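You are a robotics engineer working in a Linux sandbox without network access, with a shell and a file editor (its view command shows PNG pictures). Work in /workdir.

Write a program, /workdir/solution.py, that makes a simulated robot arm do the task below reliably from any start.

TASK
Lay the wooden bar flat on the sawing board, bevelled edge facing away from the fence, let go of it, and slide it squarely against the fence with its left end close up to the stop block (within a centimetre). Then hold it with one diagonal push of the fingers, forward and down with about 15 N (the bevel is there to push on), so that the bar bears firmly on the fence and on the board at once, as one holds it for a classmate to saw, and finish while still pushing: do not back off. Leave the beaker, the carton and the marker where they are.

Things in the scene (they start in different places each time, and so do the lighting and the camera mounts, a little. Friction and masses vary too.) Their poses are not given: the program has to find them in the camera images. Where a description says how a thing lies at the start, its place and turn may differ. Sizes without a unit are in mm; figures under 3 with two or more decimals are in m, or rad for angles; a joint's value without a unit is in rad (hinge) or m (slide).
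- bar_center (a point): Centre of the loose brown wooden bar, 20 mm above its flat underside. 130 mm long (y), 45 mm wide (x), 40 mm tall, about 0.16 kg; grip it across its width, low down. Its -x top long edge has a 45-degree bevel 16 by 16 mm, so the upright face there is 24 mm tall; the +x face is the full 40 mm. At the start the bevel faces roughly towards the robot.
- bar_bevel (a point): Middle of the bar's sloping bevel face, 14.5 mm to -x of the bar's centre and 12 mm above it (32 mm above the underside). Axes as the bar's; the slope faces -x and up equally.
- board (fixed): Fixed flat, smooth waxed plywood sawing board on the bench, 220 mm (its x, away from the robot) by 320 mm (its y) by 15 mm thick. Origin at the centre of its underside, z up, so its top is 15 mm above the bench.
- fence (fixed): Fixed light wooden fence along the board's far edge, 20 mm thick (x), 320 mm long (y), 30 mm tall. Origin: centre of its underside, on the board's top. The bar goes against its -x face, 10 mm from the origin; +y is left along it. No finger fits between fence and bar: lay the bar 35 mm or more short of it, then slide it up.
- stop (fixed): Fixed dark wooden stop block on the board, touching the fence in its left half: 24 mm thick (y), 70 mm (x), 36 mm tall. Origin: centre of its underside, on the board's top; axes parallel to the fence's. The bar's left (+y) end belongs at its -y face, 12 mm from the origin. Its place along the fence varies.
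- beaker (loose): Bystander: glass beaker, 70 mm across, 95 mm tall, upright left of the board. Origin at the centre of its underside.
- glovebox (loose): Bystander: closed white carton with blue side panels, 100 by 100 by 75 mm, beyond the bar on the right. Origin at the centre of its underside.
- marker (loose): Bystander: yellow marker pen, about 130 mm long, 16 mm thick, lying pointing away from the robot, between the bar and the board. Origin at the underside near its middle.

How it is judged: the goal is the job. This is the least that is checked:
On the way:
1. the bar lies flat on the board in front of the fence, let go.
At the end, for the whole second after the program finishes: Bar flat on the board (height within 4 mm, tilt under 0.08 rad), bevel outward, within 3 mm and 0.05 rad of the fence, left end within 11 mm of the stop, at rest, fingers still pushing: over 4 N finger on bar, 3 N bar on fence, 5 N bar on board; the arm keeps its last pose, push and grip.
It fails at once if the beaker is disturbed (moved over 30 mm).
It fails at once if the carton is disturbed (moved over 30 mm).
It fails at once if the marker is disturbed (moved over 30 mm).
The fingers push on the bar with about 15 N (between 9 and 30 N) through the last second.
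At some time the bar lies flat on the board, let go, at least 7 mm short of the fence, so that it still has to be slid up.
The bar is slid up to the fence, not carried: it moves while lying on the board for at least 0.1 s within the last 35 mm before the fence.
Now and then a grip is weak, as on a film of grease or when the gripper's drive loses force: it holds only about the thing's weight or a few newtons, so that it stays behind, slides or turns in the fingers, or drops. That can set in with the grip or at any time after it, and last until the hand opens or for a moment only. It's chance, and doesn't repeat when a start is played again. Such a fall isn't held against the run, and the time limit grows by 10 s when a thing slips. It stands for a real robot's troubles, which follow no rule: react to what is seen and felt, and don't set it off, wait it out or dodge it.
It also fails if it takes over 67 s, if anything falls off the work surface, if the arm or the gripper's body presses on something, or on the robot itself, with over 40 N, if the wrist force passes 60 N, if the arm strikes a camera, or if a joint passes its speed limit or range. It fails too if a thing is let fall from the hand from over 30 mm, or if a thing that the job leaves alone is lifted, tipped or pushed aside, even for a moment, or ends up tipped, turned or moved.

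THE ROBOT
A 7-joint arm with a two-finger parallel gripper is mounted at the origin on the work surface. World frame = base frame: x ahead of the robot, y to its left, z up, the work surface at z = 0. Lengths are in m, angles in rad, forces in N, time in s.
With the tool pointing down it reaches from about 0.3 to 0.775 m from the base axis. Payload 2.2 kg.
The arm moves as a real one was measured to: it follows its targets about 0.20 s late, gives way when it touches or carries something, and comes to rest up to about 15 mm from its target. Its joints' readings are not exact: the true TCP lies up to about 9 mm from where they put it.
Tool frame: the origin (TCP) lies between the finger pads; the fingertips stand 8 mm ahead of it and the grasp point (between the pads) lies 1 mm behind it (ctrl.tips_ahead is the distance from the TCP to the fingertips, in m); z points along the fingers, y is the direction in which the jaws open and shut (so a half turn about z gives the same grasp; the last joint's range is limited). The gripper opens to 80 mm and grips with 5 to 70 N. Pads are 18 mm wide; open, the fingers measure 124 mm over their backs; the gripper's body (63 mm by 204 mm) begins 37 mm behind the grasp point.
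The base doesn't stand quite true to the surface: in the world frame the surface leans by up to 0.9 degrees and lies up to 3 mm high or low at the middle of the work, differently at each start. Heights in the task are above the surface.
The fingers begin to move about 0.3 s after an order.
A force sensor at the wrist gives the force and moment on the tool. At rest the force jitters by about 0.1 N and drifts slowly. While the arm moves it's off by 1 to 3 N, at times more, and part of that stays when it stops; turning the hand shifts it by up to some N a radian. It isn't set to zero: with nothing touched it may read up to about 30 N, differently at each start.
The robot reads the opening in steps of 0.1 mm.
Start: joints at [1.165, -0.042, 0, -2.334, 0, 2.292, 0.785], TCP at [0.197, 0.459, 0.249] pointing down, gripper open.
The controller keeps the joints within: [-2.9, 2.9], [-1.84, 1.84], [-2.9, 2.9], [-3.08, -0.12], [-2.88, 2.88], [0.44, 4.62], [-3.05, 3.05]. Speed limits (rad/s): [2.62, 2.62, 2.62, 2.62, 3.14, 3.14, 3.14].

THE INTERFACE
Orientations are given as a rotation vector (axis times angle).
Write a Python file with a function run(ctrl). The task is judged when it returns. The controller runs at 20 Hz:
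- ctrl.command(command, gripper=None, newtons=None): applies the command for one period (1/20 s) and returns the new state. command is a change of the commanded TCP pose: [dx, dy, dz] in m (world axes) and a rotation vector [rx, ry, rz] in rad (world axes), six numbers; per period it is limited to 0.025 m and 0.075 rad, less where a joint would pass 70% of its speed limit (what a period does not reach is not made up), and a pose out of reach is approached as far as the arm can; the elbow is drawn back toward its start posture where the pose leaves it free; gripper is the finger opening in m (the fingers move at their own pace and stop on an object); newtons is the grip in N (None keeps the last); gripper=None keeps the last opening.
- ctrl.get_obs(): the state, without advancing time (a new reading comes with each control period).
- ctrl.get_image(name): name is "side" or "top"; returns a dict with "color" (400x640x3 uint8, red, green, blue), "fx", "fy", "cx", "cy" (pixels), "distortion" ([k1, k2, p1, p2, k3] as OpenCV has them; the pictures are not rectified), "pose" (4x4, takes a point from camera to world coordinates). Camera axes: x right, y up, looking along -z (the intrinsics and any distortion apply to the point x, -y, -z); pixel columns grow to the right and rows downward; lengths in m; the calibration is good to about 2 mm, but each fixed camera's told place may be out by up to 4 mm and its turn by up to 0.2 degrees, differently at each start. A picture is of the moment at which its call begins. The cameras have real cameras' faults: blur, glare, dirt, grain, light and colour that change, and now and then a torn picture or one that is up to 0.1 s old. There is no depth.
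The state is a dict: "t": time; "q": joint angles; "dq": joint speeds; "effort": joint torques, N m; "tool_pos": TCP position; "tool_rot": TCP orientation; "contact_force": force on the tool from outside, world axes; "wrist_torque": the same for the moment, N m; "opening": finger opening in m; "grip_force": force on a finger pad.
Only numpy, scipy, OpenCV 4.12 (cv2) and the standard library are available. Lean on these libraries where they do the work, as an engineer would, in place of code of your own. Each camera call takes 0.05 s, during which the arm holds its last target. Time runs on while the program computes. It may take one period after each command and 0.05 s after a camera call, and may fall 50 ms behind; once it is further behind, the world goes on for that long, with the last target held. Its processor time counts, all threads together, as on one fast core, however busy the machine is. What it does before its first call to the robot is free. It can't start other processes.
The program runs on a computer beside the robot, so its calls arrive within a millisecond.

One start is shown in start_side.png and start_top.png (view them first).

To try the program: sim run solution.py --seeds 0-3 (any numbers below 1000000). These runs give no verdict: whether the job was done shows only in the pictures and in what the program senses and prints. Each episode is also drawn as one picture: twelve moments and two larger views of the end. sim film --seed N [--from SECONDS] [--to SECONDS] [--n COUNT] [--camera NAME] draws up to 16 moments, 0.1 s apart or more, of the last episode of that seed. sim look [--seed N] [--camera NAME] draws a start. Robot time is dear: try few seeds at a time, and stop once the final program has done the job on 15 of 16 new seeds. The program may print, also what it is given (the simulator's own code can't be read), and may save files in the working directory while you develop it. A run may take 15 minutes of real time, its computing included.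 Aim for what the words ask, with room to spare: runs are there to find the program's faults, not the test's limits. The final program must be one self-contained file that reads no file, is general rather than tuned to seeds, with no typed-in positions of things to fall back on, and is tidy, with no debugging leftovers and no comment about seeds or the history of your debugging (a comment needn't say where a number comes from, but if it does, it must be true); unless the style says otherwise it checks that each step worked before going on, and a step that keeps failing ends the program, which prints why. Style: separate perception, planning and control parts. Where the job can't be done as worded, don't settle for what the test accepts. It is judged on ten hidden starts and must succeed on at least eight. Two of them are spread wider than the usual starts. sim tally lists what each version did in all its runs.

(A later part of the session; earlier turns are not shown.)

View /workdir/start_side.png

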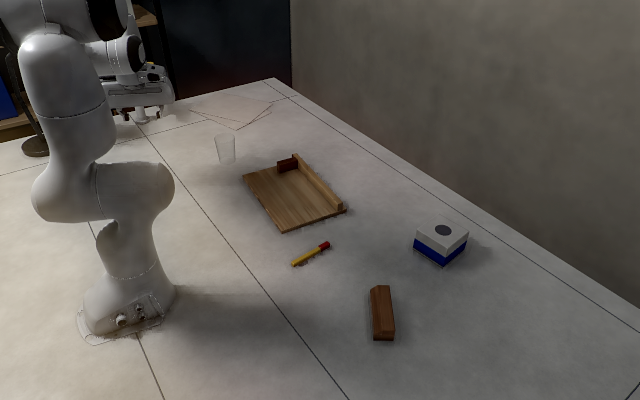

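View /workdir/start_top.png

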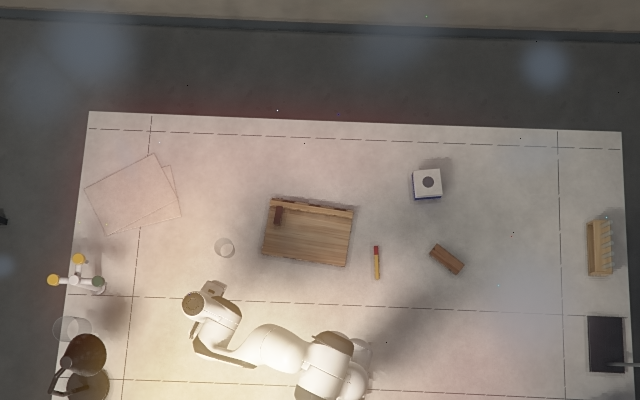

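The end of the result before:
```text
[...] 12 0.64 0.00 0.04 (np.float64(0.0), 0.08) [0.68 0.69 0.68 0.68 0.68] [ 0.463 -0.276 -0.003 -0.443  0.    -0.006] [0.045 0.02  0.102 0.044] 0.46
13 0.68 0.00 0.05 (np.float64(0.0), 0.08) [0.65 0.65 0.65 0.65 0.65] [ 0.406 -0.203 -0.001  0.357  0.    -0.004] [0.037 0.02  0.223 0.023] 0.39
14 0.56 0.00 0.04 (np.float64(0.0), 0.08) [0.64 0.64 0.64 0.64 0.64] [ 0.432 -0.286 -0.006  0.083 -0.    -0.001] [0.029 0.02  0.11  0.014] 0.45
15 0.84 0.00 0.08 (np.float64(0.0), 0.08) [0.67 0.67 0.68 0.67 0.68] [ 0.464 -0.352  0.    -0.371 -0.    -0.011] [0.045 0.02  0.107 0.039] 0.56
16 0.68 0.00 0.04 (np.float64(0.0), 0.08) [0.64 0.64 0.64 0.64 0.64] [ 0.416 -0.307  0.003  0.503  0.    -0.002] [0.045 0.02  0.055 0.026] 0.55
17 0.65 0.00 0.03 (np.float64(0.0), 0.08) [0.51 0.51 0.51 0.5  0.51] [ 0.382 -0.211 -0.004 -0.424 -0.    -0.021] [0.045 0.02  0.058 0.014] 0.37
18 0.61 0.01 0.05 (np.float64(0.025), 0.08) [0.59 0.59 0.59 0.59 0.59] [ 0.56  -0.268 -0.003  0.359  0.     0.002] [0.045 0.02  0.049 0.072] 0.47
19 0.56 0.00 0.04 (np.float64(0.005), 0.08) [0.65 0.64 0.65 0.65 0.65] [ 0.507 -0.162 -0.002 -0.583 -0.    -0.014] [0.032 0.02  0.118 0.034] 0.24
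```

```bash
cd /workdir; sim run dev.py --seeds 2; sim run dev.py --seeds 0
```

```text
seed 2: ran (49.24 s, 2.04 s of it while the program computed)
  peaks (forces smoothed over 0.04 s; joint_speed as a share of its limit): {'wrist_N': 15.13, 'joint_speed': 0.41}
  printed:
             {'bar': [0.681, 0.224, 0.226], 'bar2': [0.68, 0.68, 0.68, 0.68, 0.679], 'barp': [0.571, -0.237, -0.001, 0.193, 0.0, -0.002]}
      1.4 s  bar seen 30.9 mm from the fence, 380.4 mm from the stop, +0.398 rad from square
      1.4 s  no room to grip: drawing the bar 40 mm clear
             {'bar': [0.721, 0.226, 0.223, 0.72], 'bar2': [0.721, 0.721, 0.721, 0.72, 0.721], 'barp': [0.54, -0.238, -0.002, -0.227, -0.0, -0.005]}
     12.2 s  bar seen 61.2 mm from the fence, 387.3 mm from the stop, -0.022 rad from square
     17.0 s  ground felt +6.1 mm from where it was seen
     27.1 s  stop felt after 20.4 mm
             {'bar': [0.222, 0.504, 0.166, 0.504], 'bar2': [0.508, 0.504, 0.508, 0.508, 0.508], 'barp': [0.634, 0.135, 0.016, -0.208, -0.0, -0.015]}
     32.2 s  bar seen 45.8 mm from the fence, 3.3 mm from the stop, -0.003 rad from square
     41.6 s  fence felt +6.0 mm from where it was seen
     43.0 s  holding with 11.2 N forward and 10.4 N down
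    drift in hold [ 0.2 -0.1 -0. ]
             {'bar': [0.226, 0.141, 0.518, 0.519], 'bar2': [0.51, 0.509, 0.51, 0.517, 0.511], 'barp': [0.678, 0.125, 0.016, -0.212, 0.0, -0.014]}
    AFTER -0.1 mm from the fence, 4.3 mm from the stop, -0.007 rad from square
    data/run_1799218818113865064.pkl
seed 2 drawn, picture: /workdir/pics/film_22_2.png
1 run
seed 0: ran (50.57 s, 2.17 s of it while the program computed)
  peaks (forces smoothed over 0.04 s; joint_speed as a share of its limit): {'wrist_N': 15.36, 'joint_speed': 0.29}
  printed:
             {'bar': [0.623, 0.194, 0.222], 'bar2': [0.624, 0.624, 0.624, 0.624, 0.624], 'barp': [0.58, -0.312, -0.003, -0.497, 0.0, -0.004]}
      1.4 s  bar seen 5.7 mm from the fence, 429.8 mm from the stop, -0.250 rad from square
      1.4 s  no room to grip: drawing the bar 60 mm clear
             {'bar': [0.661, 0.194, 0.22, 0.661], 'bar2': [0.666, 0.666, 0.666, 0.666, 0.666], 'barp': [0.53, -0.284, -0.002, -0.775, 0.0, -0.002]}
     13.2 s  bar seen 60.7 mm from the fence, 414.9 mm from the stop, -0.529 rad from square
     18.0 s  ground felt +10.5 mm from where it was seen
     28.4 s  stop felt after 16.6 mm
             {'bar': [0.119, 0.221, 0.241, 0.402], 'bar2': [0.404, 0.402, 0.403, 0.402, 0.404], 'barp': [0.641, 0.111, 0.015, -0.244, 0.0, -0.018]}
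     33.5 s  bar seen 49.3 mm from the fence, 4.6 mm from the stop, +0.003 rad from square
     43.0 s  fence felt +11.1 mm from where it was seen
     44.3 s  holding with 11.2 N forward and 10.3 N down
    drift in hold [-0.  -0.3  0. ]
             {'bar': [0.131, 0.408, 0.216, 0.408], 'bar2': [0.408, 0.408, 0.408, 0.408, 0.408], 'barp': [0.691, 0.099, 0.014, -0.255, 0.0, -0.014]}
    AFTER -1.5 mm from the fence, 4.1 mm from the stop, -0.008 rad from square
    data/run_1799218891820720017.pkl
seed 0 drawn, picture: /workdir/pics/film_23_0.png
1 run
```

View /workdir/pics/film_23_0.png

```bash
cd /workdir; cat > lg.py <<'E'
import pickle,sys
exec(open('p_head.py').read()+open('p_ctrl.py').read().split('class Arm')[0])
np.set_printoptions(precision=1,suppress=True,linewidth=220,floatmode='fixed')
L,P=pickle.load(open(sys.argv[1],'rb')); a,b,k=float(sys.argv[2]),float(sys.argv[3]),int(sys.argv[4])
for l in [l for l in L if a<=l['t']<=b][::k]:
    e=difference(displaced(np.eye(4),np.r_[l['tool_pos'],l['tool_rot']]),l['goal'])
    print('%.2f'%l['t'],l['tool_pos']*1e3,'e',e[:3]*1e3,np.degrees(e[3:]),'tr',l['trim'][:3]*1e3,'F',l['contact_force']-L[0]['contact_force'],'%.1f %.0f'%(l['opening']*1e3,l['grip_force']))
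E
python3 lg.py data/run_1799218891820720017.pkl 4 45 4
```

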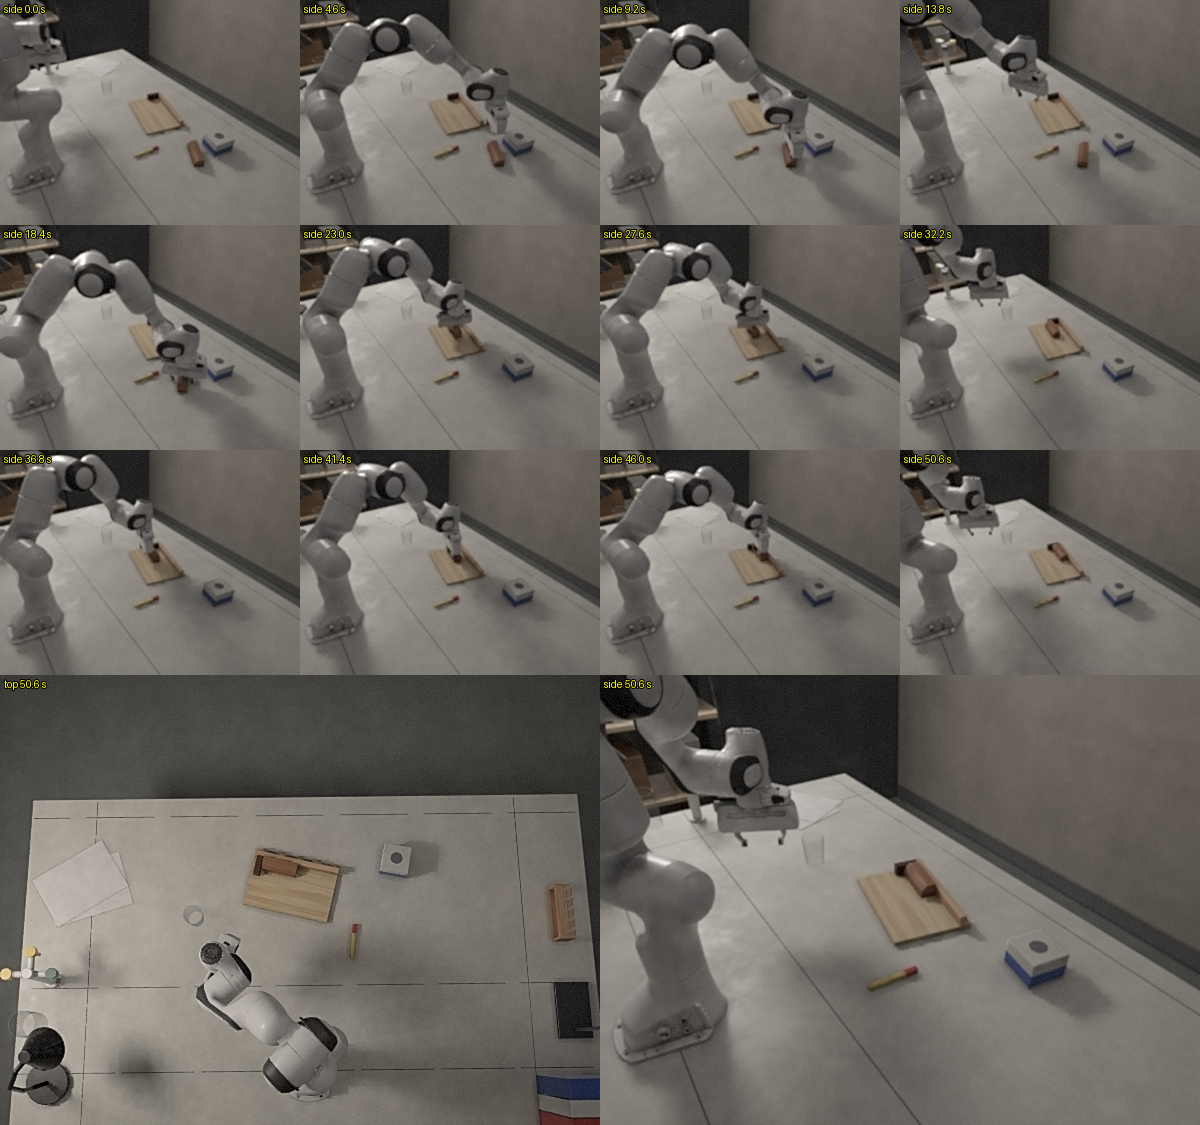

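```text
4.04 [624.7 -57.0 153.3] e [ 0.0 57.2 11.5] [0.3 0.4 4.9] tr [13.5 -9.0 -6.6] F [ 1.5 -1.7  1.4] 59.9 0
4.24 [ 625.7 -131.7  137.8] e [ 6.2 49.4 10.8] [0.2 0.4 4.2] tr [ 12.4 -10.0  -6.7] F [ 2.2 -2.8  1.1] 59.9 0
4.44 [ 618.4 -198.7  122.8] e [ 8.8 38.4  9.8] [0.0 0.4 3.3] tr [11.2 -9.3 -6.4] F [ 1.4 -2.5 -0.2] 59.9 0
4.64 [ 607.4 -251.8  109.0] e [ 8.7 27.7  7.7] [-0.0  0.4  2.3] tr [10.5 -7.0 -5.9] F [ 2.8 -2.1 -0.5] 59.9 0
4.84 [ 596.7 -289.5   97.4] e [ 6.6 16.9  4.0] [0.1 0.3 1.4] tr [10.1 -5.1 -5.0] F [ 1.0 -2.9 -0.2] 59.9 0
5.04 [ 589.6 -311.8   89.7] e [ 2.7  3.9 -0.7] [ 0.4 -0.0  0.2] tr [ 9.6 -3.9 -3.5] F [ 1.0 -3.1 -0.6] 59.9 0
5.24 [ 588.5 -317.8   87.4] e [ 1.6 -2.0 -3.0] [ 0.9 -0.5 -0.6] tr [ 8.7 -2.6 -1.4] F [ 1.1 -2.8  0.2] 59.9 0
5.44 [ 591.2 -314.8   86.8] e [ 4.4  1.0 -3.6] [ 1.1 -0.9 -0.2] tr [ 6.6 -1.8  1.1] F [ 1.1 -2.1  0.3] 59.9 0
5.64 [ 591.5 -314.3   86.0] e [ 4.7  1.4 -4.4] [ 0.8 -0.7  0.3] tr [ 3.6 -2.8  3.6] F [ 0.9 -1.9 -0.2] 59.9 0
5.84 [ 590.4 -317.0   87.3] e [ 3.5 -1.2 -3.1] [ 0.4 -0.4  0.3] tr [ 0.8 -3.1  6.4] F [ 1.6 -2.2 -0.4] 59.9 0
6.04 [ 590.3 -319.1   90.5] e [ 3.5 -3.4  0.1] [-0.0 -0.4  0.2] tr [-2.0 -1.3  7.9] F [ 1.5 -2.0  0.1] 59.9 0
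6.24 [ 590.1 -318.4   92.3] e [ 3.3 -2.7  1.8] [-0.2 -0.3  0.1] tr [-4.8  1.3  7.2] F [ 1.0 -2.0 -0.0] 59.9 0
6.44 [ 587.5 -315.6   91.3] e [0.7 0.1 0.9] [-0.0  0.0 -0.0] tr [-6.7  2.6  5.9] F [ 1.0 -1.8 -0.3] 59.9 0
6.64 [ 585.3 -314.1   90.2] e [-1.6  1.7  6.3] [ 0.1  0.3 -0.0] tr [-6.5  1.9  5.6] F [ 1.3 -2.0  0.2] 59.9 0
6.84 [ 583.6 -313.6   86.8] e [-3.3  2.2 15.6] [ 0.2  0.1 -0.0] tr [-4.8  0.5  5.6] F [ 1.4 -2.1  0.2] 59.9 0
7.04 [ 582.2 -313.4   79.2] e [-4.7  2.4 18.7] [ 0.2  0.0 -0.0] tr [-1.7 -1.4  5.6] F [ 1.2 -2.4  0.5] 59.9 0
7.24 [ 581.3 -313.0   67.9] e [-5.6  2.7 14.4] [ 0.1  0.1 -0.0] tr [ 1.9 -3.2  5.6] F [ 1.6 -1.5 -0.9] 59.9 0
7.44 [ 582.2 -313.1   60.4] e [-4.6  2.7 11.8] [0.1 0.1 0.0] tr [ 5.5 -5.0  5.6] F [ 0.8 -1.5 -0.5] 59.9 0
7.64 [ 585.6 -314.7   56.5] e [-1.2  1.1 12.9] [0.0 0.1 0.0] tr [ 8.1 -6.7  5.6] F [ 1.2 -1.9 -0.2] 59.9 0
7.84 [ 588.4 -316.6   52.9] e [ 1.6 -0.8 14.3] [-0.1 -0.0 -0.0] tr [ 8.2 -7.0  5.6] F [ 1.5 -1.7  0.8] 59.9 0
8.04 [ 589.6 -317.3   52.9] e [ 2.8 -1.6 -0.1] [-0.1 -0.1 -0.1] tr [ 6.5 -6.1  0.0] F [ 1.2 -1.7 -0.1] 59.9 0
8.24 [ 589.6 -317.6   52.8] e [ 8.0 -4.6  3.5] [-0.1 -0.1  0.0] tr [ 4.2 -4.7  0.0] F [ 1.4 -1.8  1.2] 59.9 0
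8.44 [ 589.4 -317.4   52.5] e [14.9 -8.4  4.2] [-0.3 -0.2 -0.0] tr [ 1.1 -2.8  0.0] F [ 1.5 -1.9  5.7] 59.9 3
8.64 [ 586.9 -316.1   52.5] e [ 19.4 -10.9   3.7] [-0.6 -0.9 -0.0] tr [-2.4 -0.8  0.0] F [ 3.2 -4.0  5.3] 59.9 3
8.84 [ 577.7 -311.7   52.5] e [ 17.3 -10.2   3.2] [-0.4 -0.6 -0.0] tr [-5.8  1.2  0.0] F [ 2.6 -2.8  4.8] 59.9 3
9.04 [ 567.1 -306.1   52.4] e [13.6 -8.4  2.8] [-0.2 -0.2  0.0] tr [-9.2  3.3  0.0] F [ 2.5 -3.5  5.7] 59.9 3
9.24 [ 556.6 -300.2   52.4] e [10.2 -6.4  2.3] [-0.0  0.0  0.0] tr [-12.5   5.6   0.0] F [ 2.9 -2.9  4.5] 59.9 2
9.44 [ 546.3 -294.1   52.4] e [ 6.9 -4.1  2.3] [0.0 0.1 0.0] tr [-15.3   7.6   0.0] F [ 2.6 -2.7  5.8] 59.9 2
9.64 [ 536.5 -288.1   52.3] e [ 2.4 -1.0  2.1] [0.1 0.1 0.0] tr [-15.7   7.9   0.0] F [ 3.9 -3.9  5.0] 59.9 2
9.84 [ 529.6 -283.9   52.3] e [-4.4  3.2  2.5] [0.1 0.2 0.0] tr [-14.1   6.6   0.0] F [ 2.6 -2.5  4.3] 59.9 2
10.04 [ 528.8 -283.5   52.5] e [-5.3  3.7 -7.7] [0.2 0.2 0.0] tr [-10.8   4.3  -0.0] F [ 2.0 -2.4  2.1] 59.9 1
10.24 [ 529.7 -284.4   55.1] e [ -4.4   2.8 -27.0] [ 0.1 -0.0 -0.1] tr [-7.9  2.3  1.3] F [ 0.3 -1.3 -0.4] 59.9 0
10.44 [ 532.4 -286.1   73.1] e [ -1.7   1.0 -21.9] [-0.1 -0.3 -0.1] tr [-6.9  1.7  5.1] F [ 0.8 -0.6 -0.2] 59.9 0
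10.64 [ 534.6 -286.2   94.4] e [  0.0 -13.6 -11.6] [-0.1 -0.5 -1.7] tr [-6.6  1.4  9.0] F [ 1.7 -4.1  0.4] 59.9 0
10.84 [ 537.3 -272.8  108.7] e [  3.5 -38.5 -22.9] [ 0.2 -0.2 -4.9] tr [-7.5  3.4  9.5] F [ 0.8 -4.0 -1.7] 66.2 0
11.04 [ 540.7 -232.8  131.2] e [ 12.4 -51.8 -28.2] [ 0.5  0.1 -7.7] tr [-8.9  6.7 11.1] F [ 2.5 -3.9  0.3] 79.5 0
11.24 [ 538.8 -170.5  161.9] e [ 23.5 -48.8 -19.1] [ 0.6  0.3 -9.0] tr [-11.6   9.0  12.9] F [ 1.5 -0.5  0.2] 80.1 0
11.44 [ 523.6 -104.6  187.4] e [ 28.3 -40.1  -5.8] [ 0.6  0.4 -9.0] tr [-15.5   9.4  13.3] F [ 1.7 -3.1 -2.5] 80.1 0
11.64 [496.9 -46.9 200.3] e [ 25.8 -31.0   2.5] [-0.1  0.7 -7.8] tr [-19.0   8.3  12.0] F [ 1.8 -2.1  3.3] 80.1 0
11.84 [464.7  -1.7 203.4] e [ 16.8 -21.5   5.0] [-1.1  1.3 -5.6] tr [-21.1   6.2   9.4] F [ 0.3 -1.6  0.6] 80.1 0
12.04 [435.8  29.7 202.5] e [  4.0 -11.1   4.4] [-1.4  1.7 -3.0] tr [-19.5   4.1   6.6] F [ 0.3 -0.4 -0.8] 80.1 0
12.24 [418.7  45.7 200.7] e [-8.8 -0.1  2.7] [-1.3  1.3  0.1] tr [-15.9   2.9   5.2] F [ 0.6  0.6 -0.3] 80.1 0
12.44 [415.3  48.6 200.2] e [-12.2   2.8   2.2] [-1.2  0.7  1.3] tr [-12.1   2.1   4.4] F [0.4 0.2 0.1] 80.1 0
13.38 [417.8  45.1 201.2] e [-13.6   4.1   3.1] [-0.9  0.1  0.8] tr [-8.3  1.8  3.4] F [ 1.1 -0.2 -0.3] 80.1 0
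13.58 [420.5  39.2 202.0] e [-26.0  18.0   3.6] [-0.7 -0.3 -0.7] tr [-4.5  1.8  2.2] F [ 0.5 -0.1 -0.3] 80.1 0
13.78 [433.8  21.3 204.3] e [-34.3  33.9   6.6] [ 0.0 -0.7 -2.1] tr [-0.7  1.0  1.1] F [ 0.2 -0.3  1.0] 80.1 0
13.98 [458.4 -11.2 204.7] e [-32.6  47.4  11.8] [ 0.7 -1.2 -3.1] tr [ 2.6 -0.8 -0.1] F [-0.5  0.1  2.7] 80.1 0
14.18 [485.0 -59.2 198.9] e [-25.5  53.8  18.9] [ 0.8 -1.4 -3.6] tr [ 5.4 -3.2 -1.7] F [0.1 1.1 0.9] 80.1 0
14.38 [ 506.5 -116.3  184.6] e [-17.0  54.0  27.9] [ 0.5 -1.1 -3.5] tr [ 7.6 -5.9 -3.6] F [ 1.6 -1.9  0.8] 80.1 0
14.58 [ 519.6 -175.6  160.3] e [-10.0  47.5  35.0] [ 0.2  0.0 -2.8] tr [ 9.4 -8.5 -6.2] F [ 1.8 -0.2 -1.0] 80.1 0
14.78 [ 526.3 -229.9  127.0] e [-4.3 33.7 32.8] [ 0.0  1.0 -1.7] tr [ 10.9 -10.5  -9.2] F [ 0.8 -0.4  1.9] 80.1 0
14.98 [ 528.6 -272.6   91.0] e [-1.5 10.8 14.5] [-0.2  1.3 -0.3] tr [ 12.3 -11.5 -12.8] F [-0.6 -0.5 -1.3] 80.1 0
15.18 [ 530.7 -293.3   65.9] e [ 0.6 -9.0 -9.7] [-0.3  1.3  0.8] tr [ 13.1  -8.7 -12.3] F [ 0.4 -0.1 -0.9] 80.1 0
15.38 [ 536.1 -291.7   61.7] e [  6.1  -7.4 -14.0] [-0.1  1.0  1.2] tr [12.5 -6.4 -9.2] F [ 0.6 -0.7  0.0] 80.1 0
15.58 [ 539.7 -289.1   62.8] e [  9.7  -4.7 -12.8] [-0.1  0.6  1.4] tr [10.6 -4.9 -6.0] F [ 0.5 -0.4 -0.1] 80.1 0
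15.78 [ 540.4 -289.4   63.9] e [ 10.3  -5.1 -11.7] [-0.1  0.4  1.3] tr [ 8.3 -3.8 -3.0] F [ 0.9  0.4 -0.3] 80.1 0
15.98 [ 541.2 -290.6   66.9] e [11.1 -6.3 -8.7] [-0.1  0.1  1.1] tr [ 5.6 -2.4 -0.3] F [ 0.6  0.3 -0.0] 80.1 0
16.18 [ 540.2 -290.5   69.4] e [10.1 -6.1 -6.2] [-0.0 -0.1  1.0] tr [ 2.7 -0.7  1.7] F [ 0.5 -0.2  0.1] 80.1 0
16.38 [ 537.3 -288.9   71.3] e [ 7.2 -4.6 -4.3] [ 0.1 -0.0  0.8] tr [-0.4  1.2  3.5] F [-0.1 -0.4  0.0] 80.1 0
16.58 [ 534.3 -286.9   73.2] e [ 4.2 -2.5  1.6] [0.2 0.0 0.4] tr [-3.5  3.1  4.9] F [ 0.4  0.0 -0.2] 80.1 0
16.78 [ 530.8 -284.4   71.3] e [ 0.8 -0.0 15.7] [ 0.1 -0.1  0.1] tr [-6.0  4.5  4.9] F [0.4 0.0 0.3] 80.1 0
16.98 [ 525.1 -281.1   62.1] e [-4.9  3.3 22.5] [ 0.1 -0.1 -0.1] tr [-4.8  3.4  4.9] F [0.6 0.1 0.6] 80.1 0
17.18 [ 522.8 -280.2   47.8] e [-7.2  4.3 23.9] [ 0.1 -0.1 -0.1] tr [-1.4  1.3  4.9] F [-0.1  0.4  0.1] 80.1 0
17.38 [ 521.5 -279.7   32.1] e [-8.4  4.7 19.0] [ 0.2 -0.0 -0.1] tr [ 2.1 -0.7  4.9] F [ 0.3 -0.5 -0.9] 80.1 0
17.58 [ 524.6 -281.3   21.3] e [-5.4  3.2 13.9] [ 0.2  0.0 -0.1] tr [ 5.6 -2.6  4.9] F [ 0.5  0.3 -0.8] 80.1 0
17.78 [ 528.8 -283.4   15.7] e [-1.1  1.0 13.2] [ 0.1 -0.0 -0.1] tr [ 8.4 -4.4  4.9] F [0.2 0.1 0.1] 80.1 0
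17.98 [ 531.8 -284.9   13.2] e [ 1.8 -0.5 15.8] [ 0.1 -0.2 -0.2] tr [ 8.3 -4.6  4.9] F [-1.0  0.9  2.6] 79.9 1
18.18 [ 532.2 -285.1   13.3] e [ 2.2 -0.7 -4.1] [ 0.1 -0.2 -0.2] tr [ 6.7 -4.2  0.0] F [ 0.7 -0.3 -0.2] 79.9 0
18.38 [ 533.8 -286.3   14.6] e [ 3.8 -1.9 -3.6] [-0.0 -0.4 -0.3] tr [ 4.4 -3.3  1.0] F [ 1.0 -0.1  0.5] 80.1 0
18.58 [ 533.8 -286.5   14.7] e [ 3.8 -2.1 -3.5] [-0.0 -0.4 -0.3] tr [ 1.7 -1.9  3.5] F [ 0.6 -0.3  0.2] 80.1 0
18.78 [ 534.1 -286.6   15.4] e [ 4.2 -2.2 -2.8] [-0.1 -0.5 -0.3] tr [-1.1 -0.4  5.9] F [0.4 0.1 0.2] 80.1 0
18.98 [ 534.7 -286.8   17.3] e [ 4.7 -2.3 -0.9] [-0.1 -0.6 -0.3] tr [-4.4  1.3  7.5] F [ 0.9 -0.4 -0.2] 80.1 0
19.18 [ 532.6 -285.6   18.4] e [ 2.6 -1.1  0.2] [-0.1 -0.5 -0.3] tr [-7.7  2.9  7.8] F [ 0.0 -0.1  0.4] 77.9 0
19.38 [ 529.5 -283.9   18.7] e [-0.5  0.5  0.5] [ 0.1 -0.3 -0.3] tr [-8.8  3.3  7.5] F [ 0.2 -0.1 -0.4] 59.3 0
19.58 [ 528.6 -283.4   18.9] e [-1.3  1.0  0.7] [ 0.1 -0.2 -0.3] tr [-8.0  2.7  7.0] F [ 1.2  0.0 -0.5] 44.8 45
19.78 [ 528.6 -283.5   18.9] e [-1.3  1.0 -5.2] [ 0.1 -0.2 -0.3] tr [-6.9  1.9  6.5] F [ 1.2  0.0 -0.5] 44.8 45
19.98 [ 528.3 -283.2   20.9] e [ -1.7   1.2 -21.0] [ 0.2  0.0 -0.2] tr [-5.7  1.0  7.6] F [ 0.4 -0.3 -2.5] 44.8 45
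20.18 [ 530.6 -284.1   36.4] e [  0.6   0.3 -19.0] [ 0.2  0.1 -0.1] tr [-5.2  0.6 11.5] F [ 0.3 -0.4 -1.9] 44.8 45
20.38 [ 533.7 -285.4   56.7] e [ 3.8 -1.0  0.5] [ 0.1 -0.1 -0.1] tr [-6.5  0.8 15.0] F [ 1.1 -0.2 -1.2] 44.8 45
20.58 [ 531.9 -284.4   63.1] e [ 1.9 -0.0  6.9] [ 0.1 -0.1  0.0] tr [-8.9  1.3 12.5] F [ 1.1 -0.0 -1.4] 44.8 45
20.78 [ 527.4 -282.5   60.1] e [-2.6  1.9  3.9] [0.3 0.4 0.1] tr [-8.9  0.8  8.6] F [-0.3 -0.3 -1.7] 44.8 45
20.98 [ 525.4 -282.0   58.6] e [-5.8 -1.8  2.4] [ 0.4  0.6 -0.2] tr [-6.2 -0.9  6.3] F [ 0.2 -0.3 -1.9] 44.8 45
21.18 [ 526.8 -279.4   58.6] e [ -9.6 -16.8   2.4] [ 0.4  0.6 -1.2] tr [-2.8 -1.7  4.6] F [ 0.2 -0.7 -1.6] 44.8 45
21.38 [ 534.3 -264.0   58.1] e [-10.6 -30.1   1.9] [ 0.5  0.5 -1.8] tr [-0.0  0.8  3.3] F [-0.5 -0.4 -2.1] 44.8 45
21.58 [ 547.3 -231.1   55.9] e [ -8.5 -34.6  -0.3] [ 0.4  0.3 -2.3] tr [1.2 4.5 2.7] F [-0.9  0.5 -2.2] 44.8 45
21.78 [ 561.2 -187.1   53.4] e [ -7.3 -33.9  -2.8] [ 0.1  0.3 -2.7] tr [0.4 7.6 3.7] F [ 0.9  1.8 -1.9] 44.8 45
21.98 [ 573.9 -139.6   52.6] e [ -8.4 -32.9  -3.6] [-0.0  0.2 -2.9] tr [-1.6  7.2  6.4] F [-0.5 -0.3 -1.7] 44.8 45
22.18 [583.8 -92.6  53.4] e [-12.4 -33.1  -2.8] [-0.1  0.1 -2.9] tr [-2.2  5.2  9.1] F [ 0.4  0.4 -3.4] 44.8 45
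22.38 [593.0 -47.2  56.8] e [-16.5 -32.9   0.6] [-0.1 -0.4 -2.7] tr [ 0.8  3.9 10.5] F [-0.3  1.4 -2.7] 44.8 45
22.58 [605.3  -3.9  64.5] e [-16.1 -30.2   8.3] [-0.1 -1.0 -2.4] tr [4.3 3.7 8.9] F [-1.5  0.5 -1.2] 44.8 45
22.78 [617.9  35.4  67.2] e [-13.3 -24.2  11.0] [-0.0 -0.7 -1.8] tr [6.6 3.8 5.7] F [-0.9 -0.1 -2.7] 44.8 45
22.98 [629.0  67.3  63.3] e [ -9.1 -15.8   7.1] [ 0.0 -0.3 -1.1] tr [8.6 3.7 2.2] F [-2.4  1.0 -2.8] 44.8 45
23.18 [638.1  89.2  58.2] e [-3.3 -5.0  2.0] [ 0.0  0.1 -0.2] tr [10.5  2.9 -1.0] F [-1.5  1.2 -2.7] 44.8 45
23.38 [644.2  98.7  53.9] e [ 2.6  4.0 -2.3] [0.1 0.1 0.4] tr [10.4  0.8 -1.2] F [-0.3  0.7 -1.9] 44.8 45
23.58 [646.1  96.0  52.0] e [ 4.6  1.4 -4.2] [-0.0  0.1  0.2] tr [ 8.1 -1.6  0.9] F [ 0.3  0.3 -2.0] 44.8 45
23.78 [646.6  92.4  51.8] e [ 5.0 -2.3 -4.4] [-0.3  0.1 -0.0] tr [ 5.1 -1.4  3.6] F [ 0.0  0.3 -1.5] 44.8 45
23.98 [646.5  92.7  51.7] e [ 4.9 -1.9 -4.5] [-0.4  0.1  0.1] tr [ 2.3 -0.1  6.0] F [-0.3  0.1 -1.9] 44.8 45
24.18 [646.4  94.6  52.1] e [ 4.9 -0.1 -4.1] [-0.5  0.0  0.3] tr [-0.6  0.6  8.7] F [-0.4  0.3 -2.0] 44.8 45
24.38 [646.9  95.3  54.3] e [ 5.3  0.6 -1.9] [-0.6 -0.2  0.4] tr [-3.9  0.4 10.9] F [-0.4  0.1 -1.9] 44.8 45
24.58 [644.6  94.5  56.4] e [ 3.1 -0.1  0.2] [-0.6 -0.1  0.3] tr [-7.5  0.1 11.6] F [-0.2  0.5 -1.3] 44.8 45
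24.78 [640.7  94.0  57.5] e [-0.8 -0.6  2.5] [-0.4  0.2 -0.1] tr [-8.8  0.4 11.3] F [-1.1  0.4 -1.8] 44.8 45
24.98 [638.1  94.2  56.8] e [-3.5 -0.4  6.8] [-0.3  0.5 -0.3] tr [-7.2  0.9 11.3] F [-0.6 -0.0 -1.8] 44.8 45
25.18 [636.5  94.3  55.5] e [-5.0 -0.4 10.6] [-0.3  0.7 -0.5] tr [-3.9  1.2 11.3] F [-0.5  0.1 -2.2] 44.8 45
25.38 [636.9  94.2  54.8] e [-4.6 -0.4 14.9] [-0.2  0.5 -0.6] tr [ 0.1  1.5 11.3] F [-0.6  0.4 -2.0] 44.8 45
25.58 [637.3  94.2  50.7] e [-4.2 -0.5 15.7] [-0.1  0.3 -0.5] tr [ 3.6  1.9 11.3] F [ 0.5 -0.1 -2.3] 44.8 45
25.78 [637.4  93.9  45.1] e [-4.1 -0.7 15.1] [-0.0  0.2 -0.3] tr [ 7.0  2.3 11.3] F [-0.6  0.7 -1.7] 44.8 45
25.98 [639.7  94.1  40.5] e [-1.8 -0.5 15.6] [ 0.0  0.1 -0.1] tr [ 9.7  2.9 11.3] F [-0.7  0.4 -1.3] 44.8 45
26.18 [642.8  94.7  37.6] e [ 1.2  0.1 17.7] [ 0.1 -0.1  0.0] tr [10.3  3.2 11.3] F [-0.6 -0.1 -1.1] 44.8 45
26.38 [644.3  95.0  37.3] e [ 2.8  0.4 -1.5] [ 0.1 -0.2  0.0] tr [8.7 3.0 0.0] F [-2.0 -0.6  1.5] 44.8 45
26.58 [644.5  95.1  37.5] e [ 3.0  0.4 -1.8] [ 0.1 -0.2  0.0] tr [6.4 2.7 0.3] F [-1.1 -0.2 -0.7] 44.8 45
26.78 [644.5  95.1  37.4] e [ 2.9  0.4 -1.9] [ 0.1 -0.2  0.0] tr [4.0 2.3 1.8] F [-0.9 -0.5 -0.2] 44.8 45
26.98 [644.4  95.1  37.4] e [ 2.9  0.4 -1.9] [ 0.1 -0.2  0.0] tr [1.7 1.9 3.3] F [-1.1 -0.5  0.1] 44.8 45
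27.18 [644.4  95.2  37.4] e [ 2.0 -3.1 -1.9] [ 0.0 -0.2  0.0] tr [-0.5  2.3  4.8] F [-0.7 -0.9 -0.1] 44.8 45
27.38 [644.0  98.2  37.5] e [ 0.4 -4.9 -1.8] [ 0.1 -0.2  0.2] tr [-2.4  2.7  6.3] F [-0.3 -0.4 -1.3] 44.8 45
27.58 [643.1 104.6  37.6] e [-1.8 -3.4 -1.7] [ 0.1 -0.2  0.6] tr [-2.9  2.9  7.7] F [-0.3  0.6 -1.2] 44.8 45
27.78 [642.2 109.8  37.7] e [-3.9 -3.0 -1.6] [ 0.2 -0.2  0.9] tr [-1.5  2.5  9.0] F [-0.7  0.7 -1.6] 44.8 45
27.98 [642.6 112.4  38.5] e [-4.7 -5.3 -0.8] [ 0.1 -0.3  0.9] tr [ 1.1  1.9 10.1] F [-1.8 -1.4 -2.2] 44.8 45
28.18 [643.8 112.3  40.3] e [ -4.8 -10.2   1.0] [-0.1 -0.1  0.5] tr [ 3.3  1.3 10.3] F [-2.2 -2.5 -3.0] 44.8 45
28.38 [644.3 112.3  42.0] e [ -5.4 -15.1   2.7] [-0.4  0.3  0.1] tr [4.7 0.9 8.9] F [-2.4 -4.3 -3.0] 44.8 45
28.58 [644.7 110.8  42.3] e [-0.4  1.8  3.0] [-0.4  0.4 -0.3] tr [ 5.4 -1.2  6.6] F [ 0.2  0.3 -2.3] 44.8 45
28.78 [645.3 107.1  42.3] e [ 0.2 -1.9  3.0] [-0.4  0.4 -0.8] tr [ 5.7 -0.8  4.3] F [-0.6  0.2 -1.6] 44.8 45
28.98 [645.6 106.7  42.1] e [ 0.4 -2.3  2.8] [-0.3  0.4 -0.9] tr [5.5 1.0 1.9] F [-0.2  0.4 -1.9] 44.8 45
29.18 [646.0 106.8  40.5] e [ 0.8 -2.1  1.2] [-0.3  0.2 -0.8] tr [5.0 2.8 0.0] F [-0.5 -0.1 -2.0] 44.8 45
29.38 [645.9 108.0  38.2] e [ 0.8 -0.9 -1.1] [-0.2  0.1 -0.5] tr [ 4.3  4.2 -0.2] F [-0.6 -0.2 -1.3] 44.8 45
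29.58 [646.1 109.4  38.2] e [ 1.0  0.4 -1.1] [-0.1 -0.0 -0.2] tr [3.6 4.6 0.7] F [-0.8  0.6 -2.0] 44.8 45
29.78 [646.0 110.1  38.2] e [ 0.9  1.1 -1.1] [ 0.0 -0.0  0.0] tr [2.8 4.0 1.6] F [-0.4  0.5 -2.0] 44.8 45
29.98 [646.5 110.3  38.4] e [ 1.4  1.3 -0.9] [ 0.1 -0.1  0.1] tr [2.0 3.0 2.5] F [-0.0  0.6  0.1] 55.6 0
30.18 [646.6 110.3  38.5] e [ 1.5  1.3 -2.0] [ 0.1 -0.2  0.1] tr [0.9 2.0 3.2] F [-0.3  0.2  0.1] 69.4 0
30.38 [647.2 110.4  39.8] e [  2.1   1.4 -20.5] [ 0.1 -0.3  0.1] tr [-0.4  0.9  4.0] F [-0.0  0.6 -1.2] 69.9 0
30.58 [652.3 111.1  55.9] e [  7.2   2.2 -30.4] [ 0.3 -1.2  0.1] tr [-2.1  0.0  7.4] F [ 0.4 -0.9 -0.9] 70.1 0
30.78 [654.2 111.1  85.8] e [ 9.7  1.3 -9.9] [ 0.2 -1.1  0.0] tr [-4.6 -0.6 10.4] F [-0.6  1.7  0.1] 70.1 0
30.98 [649.7 110.7 103.8] e [ 19.9 -16.2  -6.9] [ 0.2 -0.8  0.7] tr [-8.2 -1.4 10.2] F [ 0.0 -0.2  0.8] 70.1 0
31.18 [634.2 124.0 113.4] e [ 35.9 -35.8 -23.5] [ 0.4 -0.2  2.4] tr [-11.2   0.5   8.9] F [ 0.1 -0.9 -0.3] 78.7 0
31.38 [603.4 164.6 135.4] e [ 50.5 -34.5 -28.1] [0.5 0.2 3.1] tr [-14.2   2.7  10.3] F [ 0.0 -0.2 -1.5] 79.9 0
31.58 [555.6 214.3 165.3] e [ 57.2 -21.8 -17.8] [0.5 0.4 3.2] tr [-17.8   2.8  11.9] F [-1.2  0.6 -0.1] 80.1 0
31.78 [495.3 254.4 188.5] e [ 54.5 -10.8  -5.4] [0.4 0.5 3.0] tr [-21.2   0.9  12.3] F [1.9 2.0 0.5] 80.1 0
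31.98 [430.5 280.0 200.0] e [43.6 -4.1  2.1] [-0.2  1.0  2.6] tr [-22.5  -2.0  10.7] F [-0.8  1.2  0.1] 80.1 0
32.18 [371.7 292.9 203.2] e [28.3 -1.1  4.7] [-0.8  1.4  1.8] tr [-22.6  -5.2   8.5] F [-0.2  1.2  1.2] 80.1 0
32.38 [327.4 296.3 201.6] e [11.1 -1.5  3.5] [-0.9  1.1  0.9] tr [-20.1  -7.2   6.3] F [-0.1 -0.2  0.2] 80.1 0
32.58 [302.6 293.9 199.9] e [-6.9 -4.6  1.9] [-0.7  0.5 -0.1] tr [-16.3  -6.7   5.1] F [-0.7  0.4  0.1] 80.1 0
32.78 [297.8 291.9 200.1] e [-11.7  -6.6   2.1] [-0.3 -0.2 -0.5] tr [-12.8  -5.0   4.5] F [-0.3  0.1  0.7] 80.1 0
33.63 [300.8 291.4 201.0] e [-14.8  -5.9   2.9] [ 0.1 -0.5  0.6] tr [-9.6 -2.8  3.7] F [0.2 0.6 0.1] 80.1 0
33.83 [306.2 288.1 201.9] e [-33.7  -3.1   3.5] [ 0.4 -0.6  5.2] tr [-6.5 -0.4  2.7] F [ 0.6 -0.2 -0.1] 77.9 0
34.03 [327.9 284.1 205.0] e [-50.3   5.6   7.4] [ 1.2 -0.7  8.9] tr [-3.0  1.1  1.7] F [-0.5 -0.6  2.0] 61.6 0
34.23 [368.3 273.8 205.2] e [-56.5  16.4  12.7] [ 1.9 -0.8 10.8] tr [0.8 1.7 0.4] F [ 0.2 -1.0  0.2] 60.1 0
34.43 [418.9 252.9 198.8] e [-54.8  25.2  20.0] [ 2.1 -0.9 11.3] tr [ 4.5  1.5 -1.2] F [-0.8  0.3 -0.2] 59.9 0
34.63 [470.7 222.1 183.8] e [-48.0  29.5  29.0] [ 1.7 -0.7 10.7] tr [ 7.9  1.0 -3.1] F [0.3 0.2 0.1] 59.9 0
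34.83 [517.1 184.4 158.6] e [-37.8  26.7  34.9] [ 0.4 -0.0  9.1] tr [11.1  0.4 -5.5] F [2.2 1.7 1.4] 59.9 0
35.03 [554.6 148.4 125.6] e [-24.1  17.7  30.4] [-0.7  0.7  6.1] tr [13.8  0.5 -8.4] F [ 3.3 -2.0 -1.7] 59.9 0
35.23 [580.6 123.4  92.0] e [-6.7  3.4  9.0] [-0.9  0.9  1.5] tr [ 16.1   1.4 -11.5] F [ 2.3 -2.5  0.0] 59.9 0
35.43 [593.4 114.0  72.2] e [  6.2  -6.0 -10.8] [-1.0  0.9 -1.3] tr [ 15.8   3.8 -10.2] F [ 1.4 -3.3 -1.1] 59.9 0
35.63 [596.6 119.0  71.0] e [  9.3  -1.1 -12.0] [-0.8  0.6 -1.6] tr [13.8  5.1 -7.0] F [ 1.6 -1.3 -0.2] 59.9 0
35.83 [597.3 123.0  71.7] e [ 10.0   2.9 -11.3] [-0.4  0.4 -1.5] tr [11.2  4.9 -4.0] F [ 0.9 -1.1 -0.0] 59.9 0
36.03 [597.9 123.3  72.7] e [ 10.6   3.2 -10.3] [-0.1  0.3 -1.6] tr [ 8.5  4.0 -1.1] F [ 1.2 -1.6  0.5] 59.9 0
36.23 [599.1 123.6  75.7] e [11.8  3.5 -7.3] [ 0.3  0.1 -1.7] tr [5.5 3.2 1.4] F [ 1.2 -1.6 -0.5] 59.9 0
36.43 [597.6 123.9  78.0] e [10.4  3.8 -5.0] [ 0.5  0.1 -1.8] tr [2.2 2.1 3.2] F [ 1.1 -1.6 -0.3] 59.9 0
36.63 [594.2 123.7  79.8] e [ 6.9  3.7 -3.2] [ 0.7  0.2 -1.8] tr [-1.2  0.7  4.8] F [ 1.2 -1.5 -0.1] 59.9 0
36.83 [590.8 122.7  81.3] e [3.5 2.6 6.3] [ 0.7  0.2 -1.6] tr [-4.5 -1.4  5.6] F [ 1.4 -1.7  0.6] 59.9 0
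37.03 [586.1 120.5  77.0] e [-1.2  0.5 18.0] [ 0.6  0.1 -1.3] tr [-6.2 -2.9  5.6] F [ 2.0 -2.4 -0.3] 59.9 0
37.23 [580.9 118.2  66.5] e [-6.4 -1.8 23.2] [ 0.4  0.0 -0.9] tr [-3.5 -2.5  5.6] F [ 1.1 -2.0  0.4] 59.9 0
37.43 [578.9 117.7  51.6] e [-8.4 -2.4 19.7] [ 0.2  0.0 -0.5] tr [ 0.4 -1.4  5.6] F [ 1.6 -1.9 -0.3] 59.9 0
37.63 [578.8 118.2  39.6] e [-8.5 -1.8 13.6] [-0.0  0.1 -0.1] tr [ 4.2 -0.4  5.6] F [ 0.7 -1.9 -0.7] 59.9 0
37.83 [582.8 119.3  33.9] e [-4.5 -0.7 13.0] [-0.1  0.0  0.1] tr [8.2 0.4 5.6] F [ 1.1 -1.3  0.2] 59.9 0
38.03 [586.9 120.0  31.2] e [-0.4 -0.1 -0.9] [-0.0 -0.1  0.2] tr [10.4  0.7  0.0] F [ 0.7 -1.2  0.6] 59.9 0
38.23 [591.4 120.5  33.4] e [  4.1   0.5 -16.2] [ 0.1 -0.5  0.3] tr [ 9.6  0.7 -0.2] F [ 1.3 -2.2  0.5] 59.9 0
38.43 [596.0 121.4  41.6] e [  8.8   1.4 -21.3] [ 0.2 -1.1  0.4] tr [6.7 0.3 2.3] F [ 1.5 -2.7 -0.2] 59.9 0
38.63 [597.6 122.1  56.8] e [10.3  2.0 -6.1] [ 0.2 -0.9  0.4] tr [ 4.3 -0.1  5.4] F [ 0.7 -1.1 -0.3] 59.9 0
38.83 [597.2 121.9  63.1] e [9.9 1.8 0.2] [ 0.2 -0.5  0.4] tr [ 0.6 -0.9  6.4] F [ 1.2 -1.3  0.4] 59.9 0
39.03 [594.5 121.0  62.5] e [ 7.3  1.0 -0.4] [ 0.1 -0.1  0.5] tr [-3.4 -1.5  6.3] F [ 1.6 -1.6 -0.4] 59.9 0
39.23 [590.6 120.2  61.3] e [ 3.3  0.2 -1.6] [0.1 0.2 0.5] tr [-7.2 -2.0  7.0] F [ 0.8 -0.8 -0.4] 59.9 0
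39.43 [586.9 119.6  62.0] e [-0.4 -0.4 -0.9] [0.0 0.4 0.5] tr [-8.7 -1.9  8.2] F [ 1.2 -1.6  0.2] 59.9 0
39.63 [585.0 119.6  63.9] e [-2.3 -0.5  1.0] [-0.0  0.4  0.3] tr [-7.6 -1.5  8.4] F [ 1.7 -1.2  0.3] 59.9 0
39.83 [584.9 119.8  64.8] e [-2.4 -0.3  1.9] [-0.0  0.3  0.1] tr [-5.7 -1.2  7.2] F [ 1.5 -1.3  0.1] 59.9 0
40.03 [584.9 119.8  64.8] e [-6.7  0.8  1.9] [-0.1  0.3  0.0] tr [-4.7 -0.8  5.6] F [ 1.3 -1.0 -0.1] 59.9 0
40.23 [585.4 118.2  64.9] e [-15.0   1.5   2.0] [-0.1  0.3 -0.1] tr [-4.5  0.1  4.1] F [ 0.9 -1.4 -0.2] 59.9 0
40.43 [590.5 116.1  67.8] e [-18.7   1.6   4.9] [ 0.0 -0.2 -0.3] tr [-3.9  2.2  1.8] F [ 1.0 -1.4  0.0] 59.9 0
40.63 [599.0 116.0  68.0] e [-18.9   3.6   5.1] [ 0.1 -0.7 -0.4] tr [-3.5  3.8 -1.8] F [ 1.1 -1.8  0.7] 59.9 0
40.83 [607.3 115.7  64.0] e [-19.2   5.6   1.0] [ 0.1 -0.6 -0.5] tr [-3.5  4.1 -4.7] F [ 0.6 -1.4  0.2] 59.9 0
41.03 [616.1 114.0  60.5] e [-19.2   6.0  -2.4] [-0.1 -0.3 -0.6] tr [-3.7  3.3 -4.4] F [ 1.0 -1.3 -0.2] 59.9 0
41.23 [624.4 111.7  60.3] e [-19.6   5.9  -2.6] [-0.1  0.0 -0.7] tr [-3.9  2.5 -2.2] F [ 0.5 -1.6  0.2] 59.9 0
41.43 [632.7 109.0  62.6] e [-19.8   5.4  -0.3] [-0.1  0.1 -0.5] tr [-4.0  1.9 -0.7] F [ 1.1 -1.0 -0.8] 59.9 0
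41.63 [641.0 106.2  64.4] e [-17.4   4.1   1.5] [-0.0  0.1 -0.2] tr [-4.1  1.8 -1.1] F [ 0.5 -1.4  0.0] 59.9 0
41.83 [647.1 104.6  64.2] e [-16.2   3.7   1.3] [ 0.0  0.0 -0.1] tr [-4.0  2.1 -2.3] F [-0.5 -1.9  1.2] 59.9 1
42.03 [652.0 103.9  64.1] e [-16.1   4.2   1.2] [-0.0  0.0  0.0] tr [-3.9  2.3 -3.3] F [-0.1 -1.7  1.4] 59.9 1
42.23 [656.8 103.2  64.1] e [-16.2   4.7   1.2] [-0.0  0.0  0.1] tr [-4.0  2.0 -4.2] F [ 0.1 -1.0  2.7] 59.9 1
42.43 [661.6 102.0  64.0] e [-16.2   4.8   1.1] [ 0.0 -0.0  0.1] tr [-4.1  1.5 -5.2] F [-0.4 -1.3  2.8] 59.9 2
42.63 [666.4 100.7  64.0] e [-16.3   4.7   1.1] [ 0.0 -0.0  0.1] tr [-4.3  1.0 -6.0] F [-0.3 -1.4  3.4] 59.9 2
42.83 [671.1  99.3  63.9] e [-16.4   4.5   1.0] [ 0.0 -0.0  0.0] tr [-4.3  0.6 -6.9] F [-0.1 -0.6  3.6] 59.9 2
43.03 [673.0  98.7  63.9] e [0.2 0.2 1.0] [0.0 0.5 0.1] tr [-0.1 -0.6 -7.5] F [-4.6 -0.4  5.7] 59.9 4
43.23 [673.3  98.6  63.8] e [0.5 0.1 0.8] [-0.0  1.1  0.1] tr [-0.1 -0.6 -7.5] F [-7.7 -0.4  8.5] 59.9 6
43.43 [673.5  98.6  63.6] e [0.7 0.0 0.7] [0.0 1.5 0.1] tr [-0.1 -0.6 -7.5] F [-9.4 -0.3 10.0] 59.9 7
43.63 [673.6  98.5  63.6] e [ 0.8 -0.0  0.7] [0.0 1.7 0.1] tr [-0.1 -0.6 -7.5] F [-9.9 -0.5 10.5] 59.9 8
43.83 [673.6  98.5  63.6] e [ 0.8 -0.0  0.7] [0.0 1.7 0.1] tr [-0.1 -0.6 -7.5] F [-9.9 -0.2 10.7] 59.9 8
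44.03 [673.6  98.5  63.6] e [ 0.8 -0.0  0.7] [0.0 1.7 0.1] tr [-0.1 -0.6 -7.5] F [-10.0  -0.6  10.6] 59.9 8
44.23 [673.6  98.5  63.6] e [0.8 0.0 0.7] [0.0 1.7 0.1] tr [-0.1 -0.6 -7.5] F [-9.9 -0.5 10.5] 59.9 8
44.43 [673.6  98.5  63.6] e [0.8 0.0 0.7] [0.0 1.7 0.1] tr [-0.1 -0.6 -7.5] F [-9.9 -0.4 10.6] 59.9 8
44.63 [673.6  98.5  63.6] e [ 0.8 -0.0  0.7] [0.1 1.7 0.1] tr [-0.1 -0.6 -7.5] F [-10.0  -0.6  10.5] 59.9 8
44.83 [673.6  98.5  63.6] e [ 0.8 -0.0  0.7] [0.1 1.7 0.1] tr [-0.1 -0.6 -7.5] F [-10.0  -0.6  10.6] 59.9 8
```

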